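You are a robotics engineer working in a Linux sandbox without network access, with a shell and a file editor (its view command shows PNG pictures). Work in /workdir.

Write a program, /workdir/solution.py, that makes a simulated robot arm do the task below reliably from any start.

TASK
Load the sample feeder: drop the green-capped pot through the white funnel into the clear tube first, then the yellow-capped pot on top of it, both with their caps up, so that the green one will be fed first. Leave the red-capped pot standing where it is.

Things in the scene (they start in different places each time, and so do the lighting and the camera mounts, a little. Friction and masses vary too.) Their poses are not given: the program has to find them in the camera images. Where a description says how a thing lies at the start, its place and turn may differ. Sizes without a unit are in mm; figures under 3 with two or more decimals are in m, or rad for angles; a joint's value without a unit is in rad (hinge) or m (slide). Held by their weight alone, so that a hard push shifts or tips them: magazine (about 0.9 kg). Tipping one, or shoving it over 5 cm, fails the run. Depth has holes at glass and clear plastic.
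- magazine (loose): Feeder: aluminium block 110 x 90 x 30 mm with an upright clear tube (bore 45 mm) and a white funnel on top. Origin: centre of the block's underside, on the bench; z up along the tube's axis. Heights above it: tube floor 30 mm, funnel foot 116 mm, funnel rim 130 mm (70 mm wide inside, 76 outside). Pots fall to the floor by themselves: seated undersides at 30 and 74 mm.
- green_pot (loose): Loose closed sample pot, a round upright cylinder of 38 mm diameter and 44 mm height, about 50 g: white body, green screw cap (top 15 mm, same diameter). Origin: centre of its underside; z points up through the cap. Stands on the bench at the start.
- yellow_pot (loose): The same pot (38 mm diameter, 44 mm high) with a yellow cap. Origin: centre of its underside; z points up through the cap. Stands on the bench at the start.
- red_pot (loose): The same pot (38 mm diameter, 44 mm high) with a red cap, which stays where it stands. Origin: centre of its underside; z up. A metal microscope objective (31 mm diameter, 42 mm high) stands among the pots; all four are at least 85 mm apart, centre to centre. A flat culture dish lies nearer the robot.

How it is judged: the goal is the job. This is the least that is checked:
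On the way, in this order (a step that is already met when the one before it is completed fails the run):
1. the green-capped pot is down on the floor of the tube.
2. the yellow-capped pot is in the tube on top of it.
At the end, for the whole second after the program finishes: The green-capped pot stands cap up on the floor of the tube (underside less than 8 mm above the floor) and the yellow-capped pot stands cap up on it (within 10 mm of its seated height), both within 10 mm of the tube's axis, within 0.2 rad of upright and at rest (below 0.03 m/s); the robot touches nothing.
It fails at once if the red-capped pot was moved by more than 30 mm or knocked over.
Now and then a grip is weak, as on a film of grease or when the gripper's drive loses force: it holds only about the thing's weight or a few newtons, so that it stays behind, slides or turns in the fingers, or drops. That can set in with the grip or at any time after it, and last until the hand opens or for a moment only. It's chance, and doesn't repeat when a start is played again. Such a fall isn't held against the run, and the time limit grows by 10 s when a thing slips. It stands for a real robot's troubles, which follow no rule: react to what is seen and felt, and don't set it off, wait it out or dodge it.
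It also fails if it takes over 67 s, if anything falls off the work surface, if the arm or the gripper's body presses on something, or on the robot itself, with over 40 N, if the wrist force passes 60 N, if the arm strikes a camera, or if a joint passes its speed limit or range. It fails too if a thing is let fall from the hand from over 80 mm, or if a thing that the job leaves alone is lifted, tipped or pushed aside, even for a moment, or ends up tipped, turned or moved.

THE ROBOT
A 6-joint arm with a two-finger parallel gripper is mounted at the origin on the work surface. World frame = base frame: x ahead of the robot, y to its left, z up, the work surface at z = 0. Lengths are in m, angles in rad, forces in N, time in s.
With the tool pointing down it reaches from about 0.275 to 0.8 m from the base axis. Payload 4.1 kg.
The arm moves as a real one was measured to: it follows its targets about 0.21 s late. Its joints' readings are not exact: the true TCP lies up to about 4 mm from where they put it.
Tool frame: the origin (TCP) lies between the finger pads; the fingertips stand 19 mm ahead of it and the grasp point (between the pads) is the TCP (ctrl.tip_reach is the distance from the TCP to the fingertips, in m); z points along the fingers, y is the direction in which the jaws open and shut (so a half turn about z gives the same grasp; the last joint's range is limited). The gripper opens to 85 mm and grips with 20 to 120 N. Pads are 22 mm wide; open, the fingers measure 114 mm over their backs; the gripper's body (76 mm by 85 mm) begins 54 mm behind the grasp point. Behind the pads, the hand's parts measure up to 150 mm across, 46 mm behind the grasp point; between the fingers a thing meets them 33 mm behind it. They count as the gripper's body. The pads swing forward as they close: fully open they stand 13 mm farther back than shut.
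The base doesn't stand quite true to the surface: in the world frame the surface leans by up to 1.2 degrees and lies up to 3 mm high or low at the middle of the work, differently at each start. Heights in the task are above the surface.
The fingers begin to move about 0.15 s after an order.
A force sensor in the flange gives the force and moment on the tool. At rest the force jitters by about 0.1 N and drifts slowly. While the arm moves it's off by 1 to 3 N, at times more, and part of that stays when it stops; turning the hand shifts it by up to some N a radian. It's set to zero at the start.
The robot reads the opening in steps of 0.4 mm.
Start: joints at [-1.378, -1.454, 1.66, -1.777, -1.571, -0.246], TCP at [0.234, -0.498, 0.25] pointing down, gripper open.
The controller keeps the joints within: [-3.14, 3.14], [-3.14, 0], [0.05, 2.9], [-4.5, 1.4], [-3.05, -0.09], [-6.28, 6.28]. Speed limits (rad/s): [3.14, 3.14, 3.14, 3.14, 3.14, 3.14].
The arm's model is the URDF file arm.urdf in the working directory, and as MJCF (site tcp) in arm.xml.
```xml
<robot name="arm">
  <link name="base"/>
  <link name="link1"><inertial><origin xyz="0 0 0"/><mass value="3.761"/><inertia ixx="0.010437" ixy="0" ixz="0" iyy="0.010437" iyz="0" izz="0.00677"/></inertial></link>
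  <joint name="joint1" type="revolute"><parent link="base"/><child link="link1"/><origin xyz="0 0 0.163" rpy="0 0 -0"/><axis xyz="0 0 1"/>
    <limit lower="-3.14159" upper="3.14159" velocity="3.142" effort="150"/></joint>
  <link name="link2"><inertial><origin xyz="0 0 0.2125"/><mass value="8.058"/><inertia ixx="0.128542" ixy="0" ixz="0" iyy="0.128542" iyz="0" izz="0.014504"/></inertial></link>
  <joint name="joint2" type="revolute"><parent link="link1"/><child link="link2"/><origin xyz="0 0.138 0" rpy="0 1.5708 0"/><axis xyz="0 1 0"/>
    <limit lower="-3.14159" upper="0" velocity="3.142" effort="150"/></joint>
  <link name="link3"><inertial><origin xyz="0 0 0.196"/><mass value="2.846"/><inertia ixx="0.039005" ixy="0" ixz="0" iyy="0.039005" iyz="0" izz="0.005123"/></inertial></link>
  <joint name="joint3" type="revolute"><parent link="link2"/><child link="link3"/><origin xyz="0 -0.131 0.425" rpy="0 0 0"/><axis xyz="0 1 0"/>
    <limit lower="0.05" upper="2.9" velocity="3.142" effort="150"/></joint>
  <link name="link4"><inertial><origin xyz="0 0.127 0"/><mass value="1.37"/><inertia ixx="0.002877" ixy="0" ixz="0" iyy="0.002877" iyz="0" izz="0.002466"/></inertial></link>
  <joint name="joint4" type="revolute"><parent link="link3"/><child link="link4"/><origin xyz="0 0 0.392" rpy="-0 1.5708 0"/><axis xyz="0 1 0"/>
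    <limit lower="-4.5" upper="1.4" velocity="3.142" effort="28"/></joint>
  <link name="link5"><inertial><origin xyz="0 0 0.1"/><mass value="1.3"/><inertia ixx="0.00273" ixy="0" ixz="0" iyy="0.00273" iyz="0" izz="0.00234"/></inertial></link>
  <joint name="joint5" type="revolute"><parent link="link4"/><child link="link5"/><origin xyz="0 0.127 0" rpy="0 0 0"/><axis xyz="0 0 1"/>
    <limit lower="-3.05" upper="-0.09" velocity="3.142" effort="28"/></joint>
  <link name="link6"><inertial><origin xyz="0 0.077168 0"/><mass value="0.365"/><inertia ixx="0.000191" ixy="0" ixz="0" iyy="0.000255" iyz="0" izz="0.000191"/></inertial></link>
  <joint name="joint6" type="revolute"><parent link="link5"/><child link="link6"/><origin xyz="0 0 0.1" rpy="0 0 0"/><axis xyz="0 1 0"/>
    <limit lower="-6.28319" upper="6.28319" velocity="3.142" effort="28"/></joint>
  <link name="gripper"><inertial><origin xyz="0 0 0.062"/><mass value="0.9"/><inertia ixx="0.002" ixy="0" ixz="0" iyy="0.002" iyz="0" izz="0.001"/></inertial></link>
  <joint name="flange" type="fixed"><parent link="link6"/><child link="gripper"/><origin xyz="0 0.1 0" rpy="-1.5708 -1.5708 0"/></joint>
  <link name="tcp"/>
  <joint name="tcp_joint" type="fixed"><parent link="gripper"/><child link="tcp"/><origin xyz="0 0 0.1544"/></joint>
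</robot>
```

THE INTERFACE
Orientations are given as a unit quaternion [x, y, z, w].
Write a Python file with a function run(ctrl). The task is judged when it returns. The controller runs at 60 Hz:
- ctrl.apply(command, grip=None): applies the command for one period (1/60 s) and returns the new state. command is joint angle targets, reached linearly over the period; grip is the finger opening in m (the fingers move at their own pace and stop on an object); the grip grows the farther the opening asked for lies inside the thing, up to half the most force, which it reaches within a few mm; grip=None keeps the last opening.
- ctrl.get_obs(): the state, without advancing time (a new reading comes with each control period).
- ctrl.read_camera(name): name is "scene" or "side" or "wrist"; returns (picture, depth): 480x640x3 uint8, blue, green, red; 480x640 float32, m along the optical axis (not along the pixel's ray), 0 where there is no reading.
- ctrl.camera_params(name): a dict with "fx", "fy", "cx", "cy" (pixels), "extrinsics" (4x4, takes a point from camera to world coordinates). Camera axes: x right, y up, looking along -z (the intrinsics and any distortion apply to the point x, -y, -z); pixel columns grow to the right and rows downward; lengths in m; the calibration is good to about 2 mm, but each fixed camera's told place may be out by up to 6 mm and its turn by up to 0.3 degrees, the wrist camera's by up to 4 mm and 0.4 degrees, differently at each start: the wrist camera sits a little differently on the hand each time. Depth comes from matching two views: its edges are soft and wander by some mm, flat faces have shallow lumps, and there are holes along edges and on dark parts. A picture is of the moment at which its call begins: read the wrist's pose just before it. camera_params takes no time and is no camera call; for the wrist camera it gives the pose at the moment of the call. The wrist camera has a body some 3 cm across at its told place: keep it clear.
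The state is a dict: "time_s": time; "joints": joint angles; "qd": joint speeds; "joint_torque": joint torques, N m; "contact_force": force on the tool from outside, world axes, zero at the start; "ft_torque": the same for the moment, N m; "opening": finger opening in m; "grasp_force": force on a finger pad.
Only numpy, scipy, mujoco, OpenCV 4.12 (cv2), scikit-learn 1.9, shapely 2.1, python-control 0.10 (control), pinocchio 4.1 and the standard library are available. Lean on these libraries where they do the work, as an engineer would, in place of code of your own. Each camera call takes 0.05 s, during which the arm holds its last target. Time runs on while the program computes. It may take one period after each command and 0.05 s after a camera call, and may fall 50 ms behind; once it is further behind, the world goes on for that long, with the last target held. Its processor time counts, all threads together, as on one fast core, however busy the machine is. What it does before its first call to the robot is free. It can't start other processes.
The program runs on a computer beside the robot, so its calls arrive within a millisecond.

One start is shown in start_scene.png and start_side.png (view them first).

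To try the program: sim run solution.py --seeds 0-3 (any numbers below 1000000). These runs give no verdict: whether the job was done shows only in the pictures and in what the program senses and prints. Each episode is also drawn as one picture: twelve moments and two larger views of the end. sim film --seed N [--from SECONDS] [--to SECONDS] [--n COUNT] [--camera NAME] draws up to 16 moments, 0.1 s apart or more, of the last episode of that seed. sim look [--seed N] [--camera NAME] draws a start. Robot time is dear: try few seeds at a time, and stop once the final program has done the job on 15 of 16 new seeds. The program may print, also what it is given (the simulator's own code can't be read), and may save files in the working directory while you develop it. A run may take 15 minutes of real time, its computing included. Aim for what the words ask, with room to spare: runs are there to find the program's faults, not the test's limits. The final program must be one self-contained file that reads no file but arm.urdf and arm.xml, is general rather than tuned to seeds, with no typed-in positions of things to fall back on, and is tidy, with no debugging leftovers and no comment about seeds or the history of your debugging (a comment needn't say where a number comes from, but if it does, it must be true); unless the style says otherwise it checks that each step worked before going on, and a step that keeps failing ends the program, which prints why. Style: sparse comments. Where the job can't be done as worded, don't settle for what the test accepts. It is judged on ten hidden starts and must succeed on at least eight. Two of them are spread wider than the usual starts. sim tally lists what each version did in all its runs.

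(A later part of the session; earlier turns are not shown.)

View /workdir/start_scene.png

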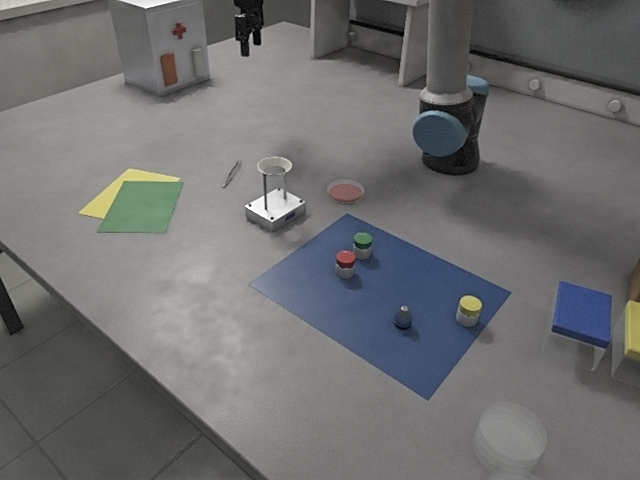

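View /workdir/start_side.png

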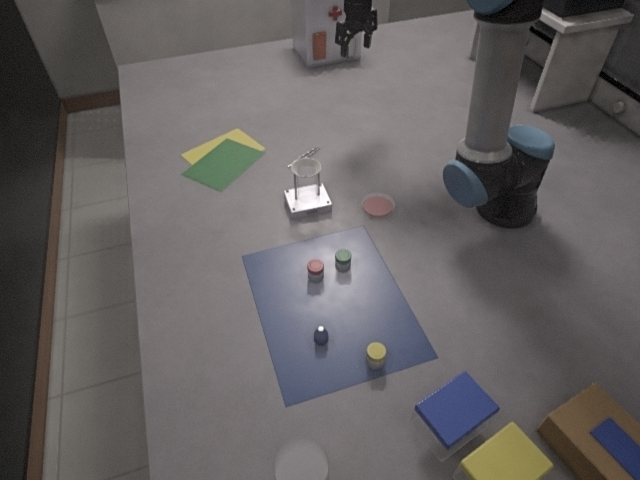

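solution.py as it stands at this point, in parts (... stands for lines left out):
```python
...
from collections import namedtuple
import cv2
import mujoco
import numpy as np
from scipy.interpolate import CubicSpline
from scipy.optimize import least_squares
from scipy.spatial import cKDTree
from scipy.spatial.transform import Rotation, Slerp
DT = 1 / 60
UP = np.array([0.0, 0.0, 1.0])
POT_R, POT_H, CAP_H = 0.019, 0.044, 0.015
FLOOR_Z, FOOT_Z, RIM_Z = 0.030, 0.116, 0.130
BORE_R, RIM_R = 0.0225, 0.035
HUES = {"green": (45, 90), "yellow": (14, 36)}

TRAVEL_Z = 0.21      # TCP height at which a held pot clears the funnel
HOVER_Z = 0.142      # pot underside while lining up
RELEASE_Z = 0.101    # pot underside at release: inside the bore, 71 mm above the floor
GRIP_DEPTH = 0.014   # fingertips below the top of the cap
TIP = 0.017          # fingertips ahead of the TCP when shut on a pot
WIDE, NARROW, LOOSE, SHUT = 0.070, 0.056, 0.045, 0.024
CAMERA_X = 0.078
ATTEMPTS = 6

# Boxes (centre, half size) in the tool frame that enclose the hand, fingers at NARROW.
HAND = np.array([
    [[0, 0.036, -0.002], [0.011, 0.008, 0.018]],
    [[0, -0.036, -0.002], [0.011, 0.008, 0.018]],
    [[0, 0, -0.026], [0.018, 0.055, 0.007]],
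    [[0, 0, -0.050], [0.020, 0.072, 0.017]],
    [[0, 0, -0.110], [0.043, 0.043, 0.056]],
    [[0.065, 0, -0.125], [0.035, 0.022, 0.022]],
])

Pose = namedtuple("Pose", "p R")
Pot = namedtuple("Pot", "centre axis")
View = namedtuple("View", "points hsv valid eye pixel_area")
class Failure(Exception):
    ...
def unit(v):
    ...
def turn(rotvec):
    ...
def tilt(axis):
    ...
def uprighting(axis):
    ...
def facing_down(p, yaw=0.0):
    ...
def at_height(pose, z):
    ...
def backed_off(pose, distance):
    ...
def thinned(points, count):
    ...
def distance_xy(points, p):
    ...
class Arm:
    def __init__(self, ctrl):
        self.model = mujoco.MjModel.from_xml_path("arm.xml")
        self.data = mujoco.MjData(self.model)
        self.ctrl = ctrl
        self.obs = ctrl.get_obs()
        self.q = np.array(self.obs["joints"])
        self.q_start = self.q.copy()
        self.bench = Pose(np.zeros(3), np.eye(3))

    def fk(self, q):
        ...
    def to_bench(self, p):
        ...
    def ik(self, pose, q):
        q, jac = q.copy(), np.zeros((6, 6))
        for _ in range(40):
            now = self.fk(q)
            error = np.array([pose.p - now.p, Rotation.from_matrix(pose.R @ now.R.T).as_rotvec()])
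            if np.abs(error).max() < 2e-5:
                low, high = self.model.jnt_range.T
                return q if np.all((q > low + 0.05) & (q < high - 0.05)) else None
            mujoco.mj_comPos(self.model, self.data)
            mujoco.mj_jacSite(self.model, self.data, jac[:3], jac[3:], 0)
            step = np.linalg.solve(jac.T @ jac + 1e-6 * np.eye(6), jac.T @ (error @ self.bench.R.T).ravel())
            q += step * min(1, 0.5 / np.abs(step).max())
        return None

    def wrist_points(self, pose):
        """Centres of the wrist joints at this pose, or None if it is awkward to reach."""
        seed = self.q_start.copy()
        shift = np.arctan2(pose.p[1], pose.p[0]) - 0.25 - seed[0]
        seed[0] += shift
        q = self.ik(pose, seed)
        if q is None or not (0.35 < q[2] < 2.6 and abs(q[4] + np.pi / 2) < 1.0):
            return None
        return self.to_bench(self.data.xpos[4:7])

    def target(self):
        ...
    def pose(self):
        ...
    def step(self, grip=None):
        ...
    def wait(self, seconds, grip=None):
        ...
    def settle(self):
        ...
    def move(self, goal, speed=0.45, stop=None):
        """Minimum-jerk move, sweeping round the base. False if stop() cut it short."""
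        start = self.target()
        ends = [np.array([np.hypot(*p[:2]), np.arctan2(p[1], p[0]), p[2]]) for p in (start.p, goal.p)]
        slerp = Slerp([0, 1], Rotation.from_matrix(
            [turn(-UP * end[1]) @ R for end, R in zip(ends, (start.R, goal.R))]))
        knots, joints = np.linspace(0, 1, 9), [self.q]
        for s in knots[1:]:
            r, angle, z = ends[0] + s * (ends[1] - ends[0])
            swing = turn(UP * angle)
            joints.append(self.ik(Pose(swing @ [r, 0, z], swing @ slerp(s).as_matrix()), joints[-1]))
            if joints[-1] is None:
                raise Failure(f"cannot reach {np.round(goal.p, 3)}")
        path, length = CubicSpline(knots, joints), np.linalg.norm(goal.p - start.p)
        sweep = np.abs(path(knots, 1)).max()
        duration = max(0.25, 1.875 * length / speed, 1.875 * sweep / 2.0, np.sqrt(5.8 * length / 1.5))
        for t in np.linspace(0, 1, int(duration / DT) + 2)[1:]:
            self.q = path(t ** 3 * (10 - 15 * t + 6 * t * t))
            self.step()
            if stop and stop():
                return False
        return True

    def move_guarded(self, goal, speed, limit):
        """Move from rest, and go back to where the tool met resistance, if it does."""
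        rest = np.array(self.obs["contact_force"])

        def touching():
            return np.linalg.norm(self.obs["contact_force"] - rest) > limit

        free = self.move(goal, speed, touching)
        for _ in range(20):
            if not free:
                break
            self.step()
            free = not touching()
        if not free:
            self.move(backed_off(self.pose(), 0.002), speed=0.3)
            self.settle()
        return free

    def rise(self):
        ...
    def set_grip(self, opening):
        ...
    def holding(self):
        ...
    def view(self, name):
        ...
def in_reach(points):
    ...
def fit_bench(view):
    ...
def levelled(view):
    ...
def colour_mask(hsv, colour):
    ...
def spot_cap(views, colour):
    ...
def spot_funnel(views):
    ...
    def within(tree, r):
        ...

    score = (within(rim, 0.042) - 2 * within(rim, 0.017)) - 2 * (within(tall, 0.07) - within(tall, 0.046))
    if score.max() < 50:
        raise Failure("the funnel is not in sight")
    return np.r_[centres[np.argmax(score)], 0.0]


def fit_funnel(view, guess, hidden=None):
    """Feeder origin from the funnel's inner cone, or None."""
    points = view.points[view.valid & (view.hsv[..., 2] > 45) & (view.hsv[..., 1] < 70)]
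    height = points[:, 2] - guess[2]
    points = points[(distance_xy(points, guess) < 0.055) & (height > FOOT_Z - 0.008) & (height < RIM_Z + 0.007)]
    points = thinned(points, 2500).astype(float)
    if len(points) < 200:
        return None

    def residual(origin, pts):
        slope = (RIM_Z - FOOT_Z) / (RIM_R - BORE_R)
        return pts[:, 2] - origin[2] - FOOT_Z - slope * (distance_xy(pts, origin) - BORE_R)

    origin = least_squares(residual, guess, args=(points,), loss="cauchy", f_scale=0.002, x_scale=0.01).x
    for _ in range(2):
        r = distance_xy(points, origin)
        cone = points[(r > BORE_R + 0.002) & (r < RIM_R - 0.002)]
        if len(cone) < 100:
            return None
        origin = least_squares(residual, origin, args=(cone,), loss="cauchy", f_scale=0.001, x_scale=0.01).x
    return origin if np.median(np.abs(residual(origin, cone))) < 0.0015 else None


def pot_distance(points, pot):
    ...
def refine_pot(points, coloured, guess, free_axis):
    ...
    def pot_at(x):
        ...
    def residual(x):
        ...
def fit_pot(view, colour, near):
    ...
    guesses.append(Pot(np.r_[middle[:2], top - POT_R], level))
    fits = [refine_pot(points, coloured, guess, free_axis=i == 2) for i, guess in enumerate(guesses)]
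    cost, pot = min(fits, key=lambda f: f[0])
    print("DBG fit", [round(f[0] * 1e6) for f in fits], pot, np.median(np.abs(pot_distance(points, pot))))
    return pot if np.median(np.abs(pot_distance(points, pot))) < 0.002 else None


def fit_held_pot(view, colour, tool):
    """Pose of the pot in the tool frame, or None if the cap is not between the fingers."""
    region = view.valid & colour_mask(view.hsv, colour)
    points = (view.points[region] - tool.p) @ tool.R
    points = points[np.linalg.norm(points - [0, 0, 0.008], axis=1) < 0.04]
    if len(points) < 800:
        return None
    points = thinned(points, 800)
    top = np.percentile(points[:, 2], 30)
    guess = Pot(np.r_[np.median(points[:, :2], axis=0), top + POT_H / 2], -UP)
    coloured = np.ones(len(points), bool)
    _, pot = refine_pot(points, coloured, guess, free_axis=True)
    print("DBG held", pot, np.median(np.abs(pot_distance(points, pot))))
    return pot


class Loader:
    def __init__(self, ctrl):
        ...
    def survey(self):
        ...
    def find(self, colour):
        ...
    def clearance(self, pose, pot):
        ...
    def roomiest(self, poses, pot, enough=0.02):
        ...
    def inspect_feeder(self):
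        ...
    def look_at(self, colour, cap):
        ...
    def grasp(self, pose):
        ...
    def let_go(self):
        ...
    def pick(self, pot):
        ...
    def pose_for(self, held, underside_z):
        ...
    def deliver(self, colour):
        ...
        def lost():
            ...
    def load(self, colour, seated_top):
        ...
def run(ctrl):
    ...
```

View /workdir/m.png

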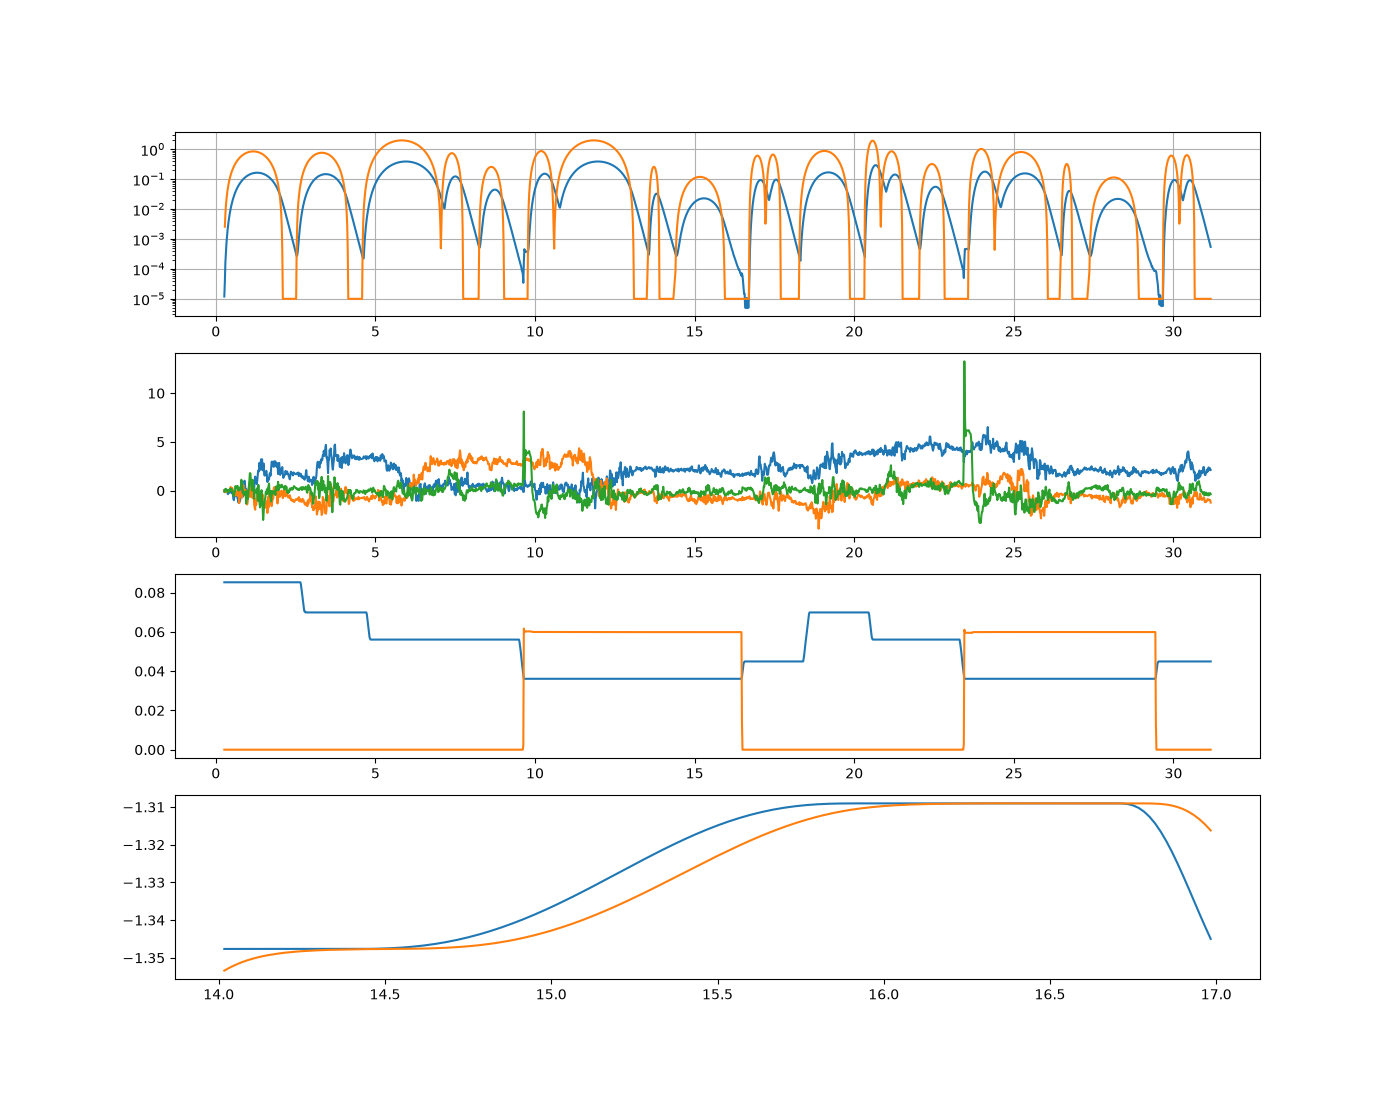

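```bash
cd /workdir; cat > edit.py <<'E'
s=open('solution.py').read()
def rep(a,b):
    global s
    assert s.count(a)==1,a
    s=s.replace(a,b)
rep('''RELEASE_Z = 0.101    # pot underside at release: inside the bore, 71 mm above the floor
GRIP_DEPTH = 0.014   # fingertips below the top of the cap
TIP = 0.017          # fingertips ahead of the TCP when shut on a pot
WIDE, NARROW, LOOSE, SHUT = 0.070, 0.056, 0.045, 0.024
CAMERA_X = 0.078
ATTEMPTS = 6
''','''RELEASE_Z = 0.102    # pot underside at release: inside the bore, 72 mm above the floor
GRIP_DEPTH = 0.013   # shallow, so that the fingertips stay above the funnel
TIP = 0.018          # fingertips ahead of the TCP when shut on a pot
OPEN, LOOSE, SHUT = 0.058, 0.045, 0.024
LOOK_BACK = 0.055    # TCP behind the tube's axis while the wrist camera looks down it
MAX_TILT = 0.3       # a pot that leans more is stood upright before it is loaded
ATTEMPTS = 6
''')
rep("fingers at NARROW","fingers at OPEN")
rep('''    [[0, 0.036, -0.002], [0.011, 0.008, 0.018]],
    [[0, -0.036, -0.002], [0.011, 0.008, 0.018]],''','''    [[0, 0.036, -0.002], [0.011, 0.007, 0.018]],
    [[0, -0.036, -0.002], [0.011, 0.007, 0.018]],''')
rep('''                low, high = self.model.jnt_range.T
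                return q if np.all((q > low + 0.05) & (q < high - 0.05)) else None''','''                low, high = self.model.jnt_range[:5].T
                return q if np.all((q[:5] > low + 0.05) & (q[:5] < high - 0.05)) else None''')
rep('''        shift = np.arctan2(pose.p[1], pose.p[0]) - 0.25 - seed[0]
        seed[0] += shift
''','''        seed[0] = np.arctan2(pose.p[1], pose.p[0]) - 0.25
        seed[5] = -0.25 - np.arctan2(*(pose.R[:, 1] @ facing_down(pose.p))[:2])
''')
rep('''        path, length = CubicSpline''','''        joints = np.array(joints)
        if abs(joints[-1, 5]) > 4.5 and min(start.p[2], goal.p[2]) > TRAVEL_Z - 0.01:
            joints[:, 5] -= np.sign(joints[-1, 5]) * 2 * np.pi * knots  # unwind the last joint
        path, length = CubicSpline''')
rep('''            self.move(backed_off(self.pose(), 0.002), speed=0.3)
''','''            self.q = np.array(self.obs["joints"])
            self.move(backed_off(self.target(), 0.002))
''')
rep("def fit_funnel(view, guess, hidden=None):","def fit_funnel(view, guess):")
s=s[:s.index("def fit_held_pot")]+'''def fit_held_pot(view, colour, tool, expected):
    """Pose of the pot in the tool frame, or None if it is not between the fingers."""
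    region = view.valid & (view.points[..., 2] > 0.012) & (view.hsv[..., 2] > 45)
    points = (view.points[region] - tool.p) @ tool.R
    between = (np.abs(points[:, 1]) < POT_R) & (points[:, 2] > -0.028) & (pot_distance(points, expected) < 0.015)
    if between.sum() < 1500:
        return None
    points = thinned(points[between], 700)
    coloured = colour_mask(thinned(view.hsv[region][between], 700), colour)
    guesses = [Pot(expected.centre, turn([0, swing, 0]) @ expected.axis) for swing in (0, -0.9, 0.9)]
    fits = [refine_pot(points, coloured, guess, free_axis=True) for guess in guesses]
    cost, pot = min(fits, key=lambda f: f[0])
    print("DBG held", [round(f[0] * 1e6) for f in fits], pot, np.median(np.abs(pot_distance(points, pot))))
    return pot if np.median(np.abs(pot_distance(points, pot))) < 0.0015 else None


def voxels(points, least):
    """Centres of the 5 mm cells that hold at least that many points."""
    cells = np.round(points[in_reach(points)] / 0.005).astype(int)
    _, first, count = np.unique(cells @ [1 << 24, 1 << 12, 1], return_index=True, return_counts=True)
    return cells[first[count >= least]] * 0.005


def raised_points(view):
    z = view.points[..., 2]
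    return view.points[view.valid & (z > 0.014) & (z < 0.17)]


def glass_points(view):
    """Wide holes in the depth, taken for low glassware."""
    holes = cv2.erode((~view.valid).astype(np.uint8), np.ones((7, 7), np.uint8)) > 0
    return view.points[holes] + 0.012 * UP


def top_grasps(pot):
    p = pot.centre + pot.axis * (POT_H / 2 - GRIP_DEPTH + TIP)
    yaws = np.radians([0, 30, -30, 60, -60, 90, -90, 120, -120, 150, -150])
    return [Pose(p, uprighting(pot.axis).T @ facing_down(p, yaw)) for yaw in yaws]


def turning_grasps(pot):
    """Grasps that lean toward the cap, so that leaning the other way turns the cap upward."""
    if tilt(pot.axis) > np.pi - MAX_TILT:
        hinges = [facing_down(pot.centre, yaw)[:, 1] for yaw in np.radians(np.arange(0, 360, 30))]
    else:
        hinges = [unit(np.cross(pot.axis, UP))]
    poses = []
    for share, back in ((0.5, 0.011), (0.4, 0.011), (0.5, 0.014)):
        options = []
        for hinge in hinges:
            z = turn(-hinge * share * min(tilt(pot.axis), np.pi / 2)) @ -UP
            options += [Pose(pot.centre - back * z, np.c_[np.cross(y, z), y, z]) for y in (hinge, -hinge)]
        poses += sorted(options, key=lambda pose: -np.trace(pose.R.T @ facing_down(pot.centre)))
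    return poses


def placing(held, R, axis, centre):
    """The tool pose nearest to orientation R that puts the held pot at centre, along axis."""
    R = Rotation.align_vectors([axis], [R @ held.axis])[0].as_matrix() @ R
    return Pose(centre - R @ held.centre, R)


class Loader:
    def __init__(self, ctrl):
        self.arm = arm = Arm(ctrl)
        a, b, c = np.mean([fit_bench(arm.view(name)) for name in ("scene", "side")], axis=0)
        arm.bench = Pose(c * UP, uprighting(unit(np.array([-a, -b, 1]))).T)
        self.home = arm.target()
        views = self.survey()
        self.feeder = spot_funnel(views)
        self.first_seen = {colour: spot_cap(views, colour) for colour in HUES}
        for colour, cap in self.first_seen.items():
            if cap is None:
                raise Failure(f"the {colour} pot is not in sight")
        self.obstacles = voxels(np.concatenate([f(v) for v in views for f in (raised_points, glass_points)]), 2)
        self.around_pot = self.obstacles
        print("DBG", self.feeder, self.first_seen)

    def survey(self):
        return [levelled(self.arm.view(name)) for name in ("scene", "side")]

    def clearance(self, pose, points):
        """Gap between the hand and the points, on the way in to this pose."""
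        wrist = self.arm.wrist_points(pose)
        if wrist is None or self.arm.wrist_points(at_height(backed_off(pose, 0.05), TRAVEL_Z)) is None:
            return -np.inf
        points = points[distance_xy(points, pose.p) < 0.35]
        gap = np.linalg.norm(points[:, None] - wrist, axis=2).min(initial=np.inf) - 0.065
        points = points[distance_xy(points, backed_off(pose, 0.08).p) < 0.16]
        back = -0.05 * pose.R[:, 2]
        for shift in (0 * back, back / 2, back, back + 0.04 * UP):
            local = (points - pose.p - shift) @ pose.R
            outside = np.maximum(np.abs(local[:, None] - HAND[:, 0]) - HAND[:, 1], 0)
            gap = min(gap, np.linalg.norm(outside, axis=2).min(initial=np.inf))
        return gap

    def roomiest(self, poses, points):
        """The first pose with ample room, else the one with the most."""
        gaps = []
        for pose in poses:
            gaps.append(self.clearance(pose, points))
            if gaps[-1] >= 0.015:
                break
        print("DBG gaps", np.round(gaps, 3))
        if max(gaps, default=0) < 0.002:
            raise Failure("there is no room for the hand at the pot")
        return poses[np.argmax(gaps)]

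    def inspect_feeder(self):
        """Measure the feeder from above; returns the colour and height of the top of its contents."""
        arm = self.arm
        R = facing_down(self.feeder)
        arm.rise()
        arm.move(at_height(Pose(self.feeder - LOOK_BACK * R[:, 0], R), TRAVEL_Z))
        arm.settle()
        for _ in range(3):
            view = arm.view("wrist")
            origin = fit_funnel(view, self.feeder)
            if origin is not None:
                self.feeder = origin
            z = view.points[..., 2] - self.feeder[2]
            core = view.valid & (distance_xy(view.points, self.feeder) < 0.012) & (z > 0.015) & (z < 0.18)
            if core.sum() > 30 and (origin is not None or np.median(z[core]) > RIM_Z):
                shares = {colour: colour_mask(view.hsv[core], colour).mean() for colour in HUES}
                colour = max(shares, key=shares.get)
                print("DBG feeder", origin, shares, np.median(z[core]), core.sum())
                return (colour if shares[colour] > 0.15 else None), np.median(z[core])
        raise Failure("cannot make out the funnel and the tube from above")

    def look_at(self, colour, cap):
        """Measure the pot and its surroundings from above; None if it is not at rest there."""
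        arm = self.arm
        arm.step(OPEN)
        arm.rise()
        arm.move(at_height(Pose(cap, facing_down(cap)), max(TRAVEL_Z, cap[2] + 0.1)))
        arm.settle()
        view = arm.view("wrist")
        pot = fit_pot(view, colour, cap)
        for _ in range(8):
            if pot is None or tilt(pot.axis) < MAX_TILT:
                break
            arm.wait(0.3)
            view, before = arm.view("wrist"), pot
            pot = fit_pot(view, colour, pot.centre + pot.axis * POT_H / 3)
            if pot is not None and np.linalg.norm(pot.centre - before.centre) < 0.001:
                break
        if pot is not None:
            seen = voxels(raised_points(view), 12)
            self.around_pot = np.r_[self.obstacles, seen[pot_distance(seen, pot) > 0.009]]
        return pot

    def search(self, colour):
        """Rough place of a pot that is not where it was expected; None if it is nowhere on the bench."""
        self.arm.rise()
        self.arm.wait(0.5)
        cap = spot_cap(self.survey(), colour)
        if cap is None:
            self.arm.move(self.home)
            self.arm.settle()
            cap = spot_cap(self.survey(), colour)
        print("DBG search", cap, self.arm.obs["time_s"])
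        return cap

    def approach(self, pose, stop=None):
        above = backed_off(pose, 0.05)
        return (self.arm.move(at_height(above, max(TRAVEL_Z, above.p[2])), stop=stop)
                and self.arm.move(above, stop=stop))

    def let_go(self):
        self.arm.set_grip(OPEN)
        self.arm.move(backed_off(self.arm.target(), 0.05))
        self.arm.rise()

    def dropped(self):
        return not self.arm.holding()

    def pick(self, pot):
        """Grasp and lift the pot; returns its pose in the tool frame, or None."""
        arm = self.arm
        grasps = top_grasps(pot) if tilt(pot.axis) < MAX_TILT else turning_grasps(pot)
        pose = self.roomiest(grasps, self.around_pot)
        self.approach(pose)
        arm.settle()
        if arm.move_guarded(pose, speed=0.1, limit=7):
            arm.set_grip(SHUT)
            print("DBG grip", arm.obs["opening"], arm.obs["grasp_force"], arm.obs["contact_force"], arm.obs["time_s"])
            if abs(arm.obs["opening"] - 2 * POT_R) < 0.006:
                arm.move(at_height(pose, max(TRAVEL_Z, pose.p[2] + 0.04)))
                return None if self.dropped() else Pot((pot.centre - pose.p) @ pose.R, pot.axis @ pose.R)
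        self.let_go()
        return None

    def look_in_hand(self, colour, expected):
        self.arm.settle()
        tool = self.arm.pose()
        view = self.arm.view("wrist")
        return view, None if self.dropped() else fit_held_pot(view, colour, tool, expected)

    def set_down(self, colour, held):
        """Stand the pot on a free spot, or lay it there if one turn cannot right it.

        Returns the place of its cap, or None if it was lost on the way.
        """
        arm = self.arm
        R = arm.target().R
        axis, height = UP, POT_H / 2
        if tilt(-held.axis) > np.radians(65):
            R = Rotation.from_rotvec(R[:, 1] * np.sign(R[2, 0]) * -np.pi / 2).as_matrix() @ R
            axis, height = unit(np.r_[(R @ held.axis)[:2], 0]), POT_R
        grid = np.mgrid[-3:4, -3:4, :1].reshape(3, -1).T * 0.04
        spots = np.r_[self.first_seen[colour][:2], height] + grid[np.argsort(np.abs(grid).sum(axis=1))]
        room = cKDTree(self.obstacles[:, :2]).query(spots[:, :2])[0]
        spots = spots[(room > 0.06) & (np.abs(distance_xy(spots, (0, 0)) - 0.53) < 0.15)][:6]
        yaws = [turn(UP * yaw) for yaw in np.radians([0, 45, -45, 90, -90, 135, -135, 180])]
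        pose = self.roomiest([placing(held, Y @ R, Y @ axis, spot) for spot in spots for Y in yaws], self.obstacles)
        axis, centre = pose.R @ held.axis, pose.p + pose.R @ held.centre
        if not (arm.move(at_height(pose, TRAVEL_Z), stop=self.dropped)
                and arm.move(at_height(pose, pose.p[2] + 0.025), stop=self.dropped)):
            return None
        view, seen = self.look_in_hand(colour, held)
        if self.dropped():
            return None
        z = view.points[..., 2]
        bench = z[view.valid & (np.abs(z) < 0.012) & (distance_xy(view.points, centre) < 0.09)]
        centre[2] += 0.002 + (np.median(bench) if len(bench) > 100 else 0.002)
        if seen is not None and seen.axis @ held.axis > np.cos(MAX_TILT):
            pose = placing(seen, pose.R, axis, centre)
        else:
            pose = Pose(centre + 0.006 * UP - pose.R @ held.centre, pose.R)
        free = arm.move_guarded(pose, speed=0.04, limit=5)
        print("DBG setdown", free, centre, arm.obs["contact_force"], arm.obs["time_s"])
        self.let_go()
        return centre + axis * POT_H / 3

    def deliver(self, colour, held):
        """Lower the pot into the bore and let it go. Returns its pose in the hand if it is too skew for that."""
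        arm = self.arm
        R = facing_down(self.feeder)
        if not arm.move(at_height(Pose(self.feeder, R), TRAVEL_Z), stop=self.dropped):
            return None
        for underside in (HOVER_Z, RELEASE_Z):
            view, held = self.look_in_hand(colour, held)
            if held is None or tilt(-held.axis) > MAX_TILT:
                return held
            origin = fit_funnel(view, self.feeder)
            print("DBG funnel", None if origin is None else origin - self.feeder)
            if origin is not None and np.linalg.norm(origin - self.feeder) < 0.006:
                self.feeder = origin
            pose = placing(held, R, UP, self.feeder + UP * (underside + POT_H / 2))
            if underside == HOVER_Z:
                arm.move(pose)
        free = arm.move_guarded(pose, speed=0.05, limit=4)
        print("DBG insert", free, arm.obs["contact_force"], arm.obs["time_s"])
        arm.set_grip(LOOSE)
        return None

    def seated(self, colour, top):
        seen, height = self.inspect_feeder()
        if abs(height - top) < 0.007 and seen != colour:
            raise Failure(f"the {colour} pot is in the tube with its cap down, out of the fingers' reach")
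        if top + 0.007 <= height < RIM_Z + 0.004:
            raise Failure(f"the {colour} pot is stuck in the tube, out of the fingers' reach")
        return abs(height - top) < 0.007

    def load(self, colour, top):
        cap = self.first_seen[colour]
        self.obstacles = self.obstacles[distance_xy(self.obstacles, cap) > 0.05]
        for _ in range(ATTEMPTS):
            pot = self.look_at(colour, cap)
            held = None if pot is None else self.pick(pot)
            if held is not None and tilt(pot.axis) < MAX_TILT:
                held = self.deliver(colour, held)
            cap = None if held is None else self.set_down(colour, held)
            if cap is not None:
                continue
            at_feeder = distance_xy(self.arm.target().p, self.feeder) < 0.08
            if at_feeder and self.seated(colour, top):
                return
            print(f"The {colour} pot slipped or moved; looking for it.")
            cap = self.search(colour)
            if cap is None or distance_xy(cap, self.feeder) < BORE_R:
                if self.seated(colour, top):
                    return
            if cap is None:
                raise Failure(f"the {colour} pot is lost from sight")
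        raise Failure(f"the {colour} pot is still not loaded after {ATTEMPTS} attempts")


def run(ctrl):
    try:
        loader = Loader(ctrl)
        if loader.inspect_feeder()[1] > FLOOR_Z + 0.01:
            raise Failure("the tube is not empty")
        for count, colour in enumerate(("green", "yellow"), 1):
            loader.load(colour, top=FLOOR_Z + count * POT_H)
            print(f"The {colour} pot is seated, cap up.")
    except Failure as reason:
        print(f"Stopped: {reason}.")
'''
open('solution.py','w').write(s)
E
python edit.py; sed -i "s/int(w.out\[0\]\[2\]\['fx'\] \* 1e4 % 1e6)/int(w.out[0][2]['extrinsics'][0,3] * 1e8 % 1e5)/" rec.txt; rm d/*; cat solution.py rec.txt > dev.py; sim run dev.py --seeds 10-15
```

```text
seed 10: ran (28.67 s, 0.1 s of it while the program computed)
  peaks (forces smoothed over 0.04 s; joint_speed as a share of its limit): {'wrist_N': 5.91, 'joint_speed': 0.27}
  printed:
    DBG [ 0.696 -0.18   0.   ] {'green': array([0.5294, 0.1765, 0.0426]), 'yellow': array([0.5549, 0.0816, 0.0419])}
    DBG feeder [ 0.6922 -0.1774 -0.0017] {'green': np.float64(0.0), 'yellow': np.float64(0.0)} 0.03075276652961576 1338
    DBG fit [211, 2055, 210] Pot(centre=array([0.5256, 0.1676, 0.0206]), axis=array([-0.0083,  0.0013,  1.    ])) 0.00047753570987662565
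    DBG gaps [0.029]
    DBG grip 0.035712 59.44060027599335 [ 0.3977 -1.2964  5.0295] 8.0167
    DBG held [420, 420, 420] Pot(centre=array([ 0.0005, -0.0022,  0.0275]), axis=array([ 0.0097, -0.0028, -0.9999])) 0.0004220794205146948
    DBG funnel [-0.0001 -0.0004  0.0002]
    DBG held [430, 430, 430] Pot(centre=array([ 0.0003, -0.0024,  0.0274]), axis=array([ 0.0131, -0.0011, -0.9999])) 0.000437063545950217
    DBG funnel [-0.     -0.0001 -0.0002]
    DBG insert True [ 0.2044 -1.0696 -0.036 ] 13.55
    DBG feeder [ 0.6921 -0.1775 -0.0017] {'green': np.float64(1.0), 'yellow': np.float64(0.0)} 0.07519008352407516 1825
    The green pot is seated, cap up.
    DBG fit [248, 2310, 246] Pot(centre=array([0.5439, 0.0751, 0.0209]), axis=array([-0.017 , -0.0037,  0.9998])) 0.000551697228564239
    DBG gaps [0.066]
    DBG grip 0.035712 59.404016733169556 [ 0.4362 -1.4946  4.9504] 20.2
    DBG held [462, 462, 462] Pot(centre=array([ 0.0004, -0.0023,  0.0275]), axis=array([ 0.0256, -0.0117, -0.9996])) 0.0004249330581151643
    DBG funnel [-0.     -0.0002  0.0002]
    DBG held [471, 471, 471] Pot(centre=array([ 0.0004, -0.0022,  0.0275]), axis=array([ 0.0321, -0.0072, -0.9995])) 0.0004013067785390047
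    DBG funnel [-0.0001 -0.0001 -0.0002]
    DBG insert True [ 0.1118 -1.4368 -0.5261] 25.4667
    DBG feeder [ 0.692  -0.1775 -0.0017] {'green': np.float64(0.0), 'yellow': np.float64(1.0)} 0.11909876019534334 2605
    The yellow pot is seated, cap up.
    d/r26673.pkl
seed 11: ran (34.91 s, 0.29 s of it while the program computed)
  peaks (forces smoothed over 0.04 s; joint_speed as a share of its limit): {'wrist_N': 9.24, 'joint_speed': 0.46}
  printed:
    DBG [ 0.48 -0.3   0.  ] {'green': array([0.4384, 0.09  , 0.0425]), 'yellow': array([0.5464, 0.1753, 0.0415])}
    DBG feeder [ 0.4759 -0.2951 -0.0019] {'green': np.float64(0.0), 'yellow': np.float64(0.0)} 0.030827201209353686 1328
    DBG fit [253, 1914, 252] Pot(centre=array([0.4295, 0.0867, 0.0211]), axis=array([-0.0092,  0.0065,  0.9999])) 0.000538191548760239
    DBG gaps [0.012 0.017]
    DBG grip 0.035712 58.96289885044098 [-0.2392  1.4279  8.4915] 7.5417
    DBG held [264, 264, 264] Pot(centre=array([0.0003, 0.0007, 0.0276]), axis=array([ 0.0097,  0.0075, -0.9999])) 0.0003830437789825829
    DBG funnel [-0.     -0.0002  0.0003]
    DBG held [342, 342, 342] Pot(centre=array([0.0005, 0.0011, 0.0275]), axis=array([ 0.0078,  0.0213, -0.9997])) 0.00036325992561915196
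    DBG funnel [ 0.0002  0.     -0.    ]
    DBG insert True [0.8502 0.3614 0.0087] 13.1083
    DBG feeder [ 0.4758 -0.2952 -0.0018] {'green': np.float64(1.0), 'yellow': np.float64(0.0)} 0.07508516638278252 1828
    The green pot is seated, cap up.
    DBG fit [229, 2284, 227] Pot(centre=array([0.5379, 0.1698, 0.0211]), axis=array([0.0005, 0.0169, 0.9999])) 0.0005636341123291914
    DBG gaps [0.034]
    DBG grip 0.035712 59.377931356430054 [1.1174 0.4084 5.4966] 20.5083
    The yellow pot slipped or moved; looking for it.
    DBG search [0.5472 0.1729 0.0422] 21.8083
    DBG fit [217, 2027, 217] Pot(centre=array([0.5386, 0.1682, 0.021 ]), axis=array([-0.0022,  0.0083,  1.    ])) 0.0005706821325463032
    DBG gaps [0.035]
    DBG grip 0.035712 59.35568869113922 [0.957  0.7865 6.1041] 25.7917
    DBG held [434, 434, 434] Pot(centre=array([-0.0006,  0.0009,  0.0309]), axis=array([ 0.0008,  0.0129, -0.9999])) 0.00036218756375257927
    DBG funnel [ 0.0002 -0.0003  0.0001]
    DBG held [302, 302, 302] Pot(centre=array([-0.0006,  0.001 ,  0.031 ]), axis=array([ 0.0079, -0.0012, -1.    ])) 0.0003537938080903809
    DBG funnel [-0.0001  0.0002  0.    ]
    DBG insert True [ 0.5085  0.1781 -0.0013] 31.5917
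    DBG feeder [ 0.4758 -0.2952 -0.0019] {'green': np.float64(0.0), 'yellow': np.float64(1.0)} 0.1190431139855878 2596
    The yellow pot is seated, cap up.
    d/r84640.pkl
seed 12: ran (27.02 s, 0.33 s of it while the program computed)
  peaks (forces smoothed over 0.04 s; joint_speed as a share of its limit): {'wrist_N': 7.65, 'joint_speed': 0.32}
  printed:
    DBG [ 0.426 -0.132  0.   ] {'green': array([ 0.5279, -0.0411,  0.0401]), 'yellow': array([ 0.6555, -0.0325,  0.0407])}
    DBG feeder [ 0.4276 -0.1337 -0.0007] {'green': np.float64(0.0), 'yellow': np.float64(0.0)} 0.030480791967857877 1376
    DBG fit [294, 2358, 293] Pot(centre=array([ 0.5228, -0.0505,  0.022 ]), axis=array([-0.009 ,  0.0102,  0.9999])) 0.0005584700859638629
    DBG gaps [0.015]
    DBG grip 0.035328 59.13104474544525 [ 0.2894 -0.4174  6.686 ] 7.05
    DBG held [337, 337, 337] Pot(centre=array([ 0.0006, -0.0006,  0.0265]), axis=array([ 0.0165,  0.0324, -0.9993])) 0.0003751538365066899
    DBG funnel [-0.0001 -0.0001  0.0003]
    DBG held [338, 338, 338] Pot(centre=array([ 0.0007, -0.0008,  0.0266]), axis=array([ 0.0184,  0.0238, -0.9995])) 0.0004020459048939568
    DBG funnel [0.0001 0.0001 0.0001]
    DBG insert True [-0.0822 -0.0428  0.2482] 11.8
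    DBG feeder [ 0.4277 -0.1338 -0.0007] {'green': np.float64(1.0), 'yellow': np.float64(0.0)} 0.07511490222787548 1833
    The green pot is seated, cap up.
    DBG fit [219, 2139, 219] Pot(centre=array([ 0.647 , -0.0388,  0.022 ]), axis=array([0., 0., 1.])) 0.0004588663578033447
    DBG gaps [0.118]
    DBG grip 0.035328 59.45435643196106 [-0.2719 -0.6769  4.3349] 18.6333
    DBG held [367, 367, 367] Pot(centre=array([ 0.0006, -0.0006,  0.0267]), axis=array([ 0.0109,  0.0206, -0.9997])) 0.0004020049254705362
    DBG funnel [-0.0001 -0.0001  0.0004]
    DBG held [377, 377, 377] Pot(centre=array([ 0.0007, -0.0006,  0.0266]), axis=array([ 0.0137,  0.0212, -0.9997])) 0.00039431567635620293
    DBG funnel [0.0001 0.0001 0.0001]
    DBG insert True [-0.1413 -0.4301 -0.43  ] 23.725
    DBG feeder [ 0.4276 -0.1338 -0.0007] {'green': np.float64(0.0), 'yellow': np.float64(1.0)} 0.11930458706498853 2638
    The yellow pot is seated, cap up.
    d/r65980.pkl
seed 13: ran (28.87 s, 0.13 s of it while the program computed)
  peaks (forces smoothed over 0.04 s; joint_speed as a share of its limit): {'wrist_N': 9.43, 'joint_speed': 0.31}
  printed:
    DBG [ 0.552 -0.27   0.   ] {'green': array([0.4959, 0.2644, 0.041 ]), 'yellow': array([ 0.4558, -0.0469,  0.039 ])}
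    DBG feeder [ 0.5555 -0.2731 -0.0013] {'green': np.float64(0.0), 'yellow': np.float64(0.0)} 0.030474094912767875 1369
    DBG fit [246, 1982, 243] Pot(centre=array([0.4986, 0.2579, 0.0215]), axis=array([-0.0125, -0.0129,  0.9998])) 0.0005875607568066113
    DBG gaps [0.063]
    DBG grip 0.035328 59.235092997550964 [ 1.3479 -2.0889  6.0207] 8.05
    DBG held [219, 219, 219] Pot(centre=array([-0.0007,  0.0017,  0.0271]), axis=array([ 0.0176, -0.0102, -0.9998])) 0.0003808945877051082
    DBG funnel [ 0.0001 -0.0005 -0.    ]
    DBG held [209, 209, 209] Pot(centre=array([-0.0008,  0.0018,  0.0272]), axis=array([ 0.0123, -0.0127, -0.9998])) 0.00036161686210182606
    DBG funnel [-0.0002  0.0003 -0.0002]
    DBG insert True [ 0.5078 -0.9974 -0.083 ] 14.15
    DBG feeder [ 0.5555 -0.2732 -0.0014] {'green': np.float64(1.0), 'yellow': np.float64(0.0)} 0.07506811022250066 1827
    The green pot is seated, cap up.
    DBG fit [268, 2251, 267] Pot(centre=array([ 0.4536, -0.054 ,  0.0214]), axis=array([-0.0105, -0.0107,  0.9999])) 0.0005079080392697902
    DBG gaps [0.017]
    DBG grip 0.035328 58.95549952983856 [-0.234  -1.3081  8.0394] 20.65
    DBG held [278, 278, 278] Pot(centre=array([-0.0008,  0.002 ,  0.027 ]), axis=array([ 0.0145, -0.0214, -0.9997])) 0.0004119621530261179
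    DBG funnel [ 0.     -0.0003 -0.0001]
    DBG held [217, 217, 217] Pot(centre=array([-0.0008,  0.0019,  0.027 ]), axis=array([ 0.0153, -0.0134, -0.9998])) 0.0003484538723282308
    DBG funnel [-0.0002  0.0001  0.0001]
    DBG insert True [ 0.768  -0.95   -0.0816] 25.6667
    DBG feeder [ 0.5556 -0.2732 -0.0014] {'green': np.float64(0.0), 'yellow': np.float64(1.0)} 0.11924585896117271 2614
    The yellow pot is seated, cap up.
    d/r94370.pkl
seed 14: ran (27.7 s)
  peaks (forces smoothed over 0.04 s; joint_speed as a share of its limit): {'wrist_N': 6.24, 'joint_speed': 0.27}
  printed:
    DBG [ 0.558 -0.168  0.   ] {'green': array([0.5901, 0.101 , 0.0434]), 'yellow': array([0.5187, 0.1683, 0.0431])}
    DBG feeder [ 0.5557 -0.1672  0.0013] {'green': np.float64(0.0), 'yellow': np.float64(0.0)} 0.03053910443728114 1365
    DBG fit [363, 2189, 361] Pot(centre=array([0.5838, 0.0969, 0.0235]), axis=array([-0.0113, -0.0097,  0.9999])) 0.000663529707190226
    DBG gaps [0.036]
    DBG grip 0.035712 59.41743493080139 [0.0791 0.1928 4.5235] 7.2667
    DBG held [288, 288, 288] Pot(centre=array([-0.0004,  0.0006,  0.0265]), axis=array([ 0.0116, -0.0017, -0.9999])) 0.00039296463894151687
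    DBG funnel [ 0.0003 -0.0003  0.0002]
    DBG held [331, 331, 331] Pot(centre=array([-0.0005,  0.0006,  0.0265]), axis=array([ 0.0171,  0.0038, -0.9998])) 0.0003593074174525236
    DBG funnel [-0.0003  0.0001 -0.0002]
    DBG insert True [ 0.3235  0.2698 -0.2437] 12.3333
    DBG feeder [ 0.5558 -0.1673  0.0013] {'green': np.float64(1.0), 'yellow': np.float64(0.0)} 0.07498008787508416 1860
    The green pot is seated, cap up.
    DBG fit [258, 2291, 259] Pot(centre=array([0.5129, 0.1648, 0.0236]), axis=array([0., 0., 1.])) 0.000590874484252258
    DBG gaps [0.033]
    DBG grip 0.035712 59.250755310058594 [0.3298 0.3493 4.9738] 19.2167
    DBG held [378, 378, 378] Pot(centre=array([-0.0002,  0.0006,  0.0269]), axis=array([ 0.0041,  0.0007, -1.    ])) 0.00038834511262605606
    DBG funnel [ 0.0003 -0.0002  0.0002]
    DBG held [353, 353, 353] Pot(centre=array([-0.0004,  0.0006,  0.0269]), axis=array([ 0.0068,  0.0058, -1.    ])) 0.0003696516526362388
    DBG funnel [-0.0004  0.0001 -0.0002]
    DBG insert True [ 0.2341  0.1638 -0.8255] 24.5167
    DBG feeder [ 0.5559 -0.1672  0.0013] {'green': np.float64(0.0), 'yellow': np.float64(1.0)} 0.11901825096202581 2681
    The yellow pot is seated, cap up.
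    d/r89147.pkl
seed 15: ran (28.84 s, 0.07 s of it while the program computed)
  peaks (forces smoothed over 0.04 s; joint_speed as a share of its limit): {'wrist_N': 7.21, 'joint_speed': 0.27}
  printed:
    DBG [ 0.516 -0.24   0.   ] {'green': array([0.545 , 0.0863, 0.0397]), 'yellow': array([0.5601, 0.2278, 0.0424])}
    DBG feeder [ 0.5195 -0.2413  0.0015] {'green': np.float64(0.0), 'yellow': np.float64(0.0)} 0.030634753405081507 1397
    DBG fit [298, 2724, 297] Pot(centre=array([0.5441, 0.0799, 0.0241]), axis=array([0.0002, 0.0076, 1.    ])) 0.0005066283955885362
    DBG gaps [0.063]
    DBG grip 0.035328 59.185912013053894 [-2.3804 -0.4304  6.3362] 7.2417
    DBG held [433, 433, 433] Pot(centre=array([ 0.001 , -0.0033,  0.0272]), axis=array([ 0.0013,  0.0076, -1.    ])) 0.00039444178686850323
    DBG funnel [ 0.     -0.0003  0.0005]
    DBG held [380, 380, 380] Pot(centre=array([ 0.0011, -0.003 ,  0.0272]), axis=array([ 0.0061,  0.0093, -0.9999])) 0.00044086647361500295
    DBG funnel [ 0.      0.0002 -0.0001]
    DBG insert True [-1.3623  0.038   0.6434] 12.5083
    DBG feeder [ 0.5194 -0.2414  0.0017] {'green': np.float64(1.0), 'yellow': np.float64(0.0)} 0.07490425021335338 1868
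    The green pot is seated, cap up.
    DBG fit [236, 2077, 235] Pot(centre=array([0.5591, 0.2198, 0.0238]), axis=array([ 0.0081, -0.0073,  0.9999])) 0.0005130906443398878
    DBG gaps [0.064]
    DBG grip 0.035328 59.25740361213684 [-2.4062 -0.424   5.6004] 19.875
    DBG held [368, 368, 368] Pot(centre=array([ 0.0007, -0.0029,  0.0272]), axis=array([ 0.0074, -0.0072, -0.9999])) 0.00042595035789793137
    DBG funnel [ 0.0002 -0.0002  0.0003]
    DBG held [400, 400, 400] Pot(centre=array([ 0.0006, -0.0029,  0.0272]), axis=array([ 0.0052, -0.0138, -0.9999])) 0.00041777172160189363
    DBG funnel [-0.0003  0.0001 -0.0001]
    DBG insert True [-1.1831  0.0748  0.1358] 25.6583
    DBG feeder [ 0.5195 -0.2415  0.0015] {'green': np.float64(0.0), 'yellow': np.float64(1.0)} 0.11909582261562783 2686
    The yellow pot is seated, cap up.
    d/r4534.pkl
seed 10 drawn, picture: /workdir/pics/film_9_10.png
seed 11 drawn, picture: /workdir/pics/film_9_11.png
seed 12 drawn, picture: /workdir/pics/film_9_12.png
seed 13 drawn, picture: /workdir/pics/film_9_13.png
seed 14 drawn, picture: /workdir/pics/film_9_14.png
seed 15 drawn, picture: /workdir/pics/film_9_15.png
6 run
```

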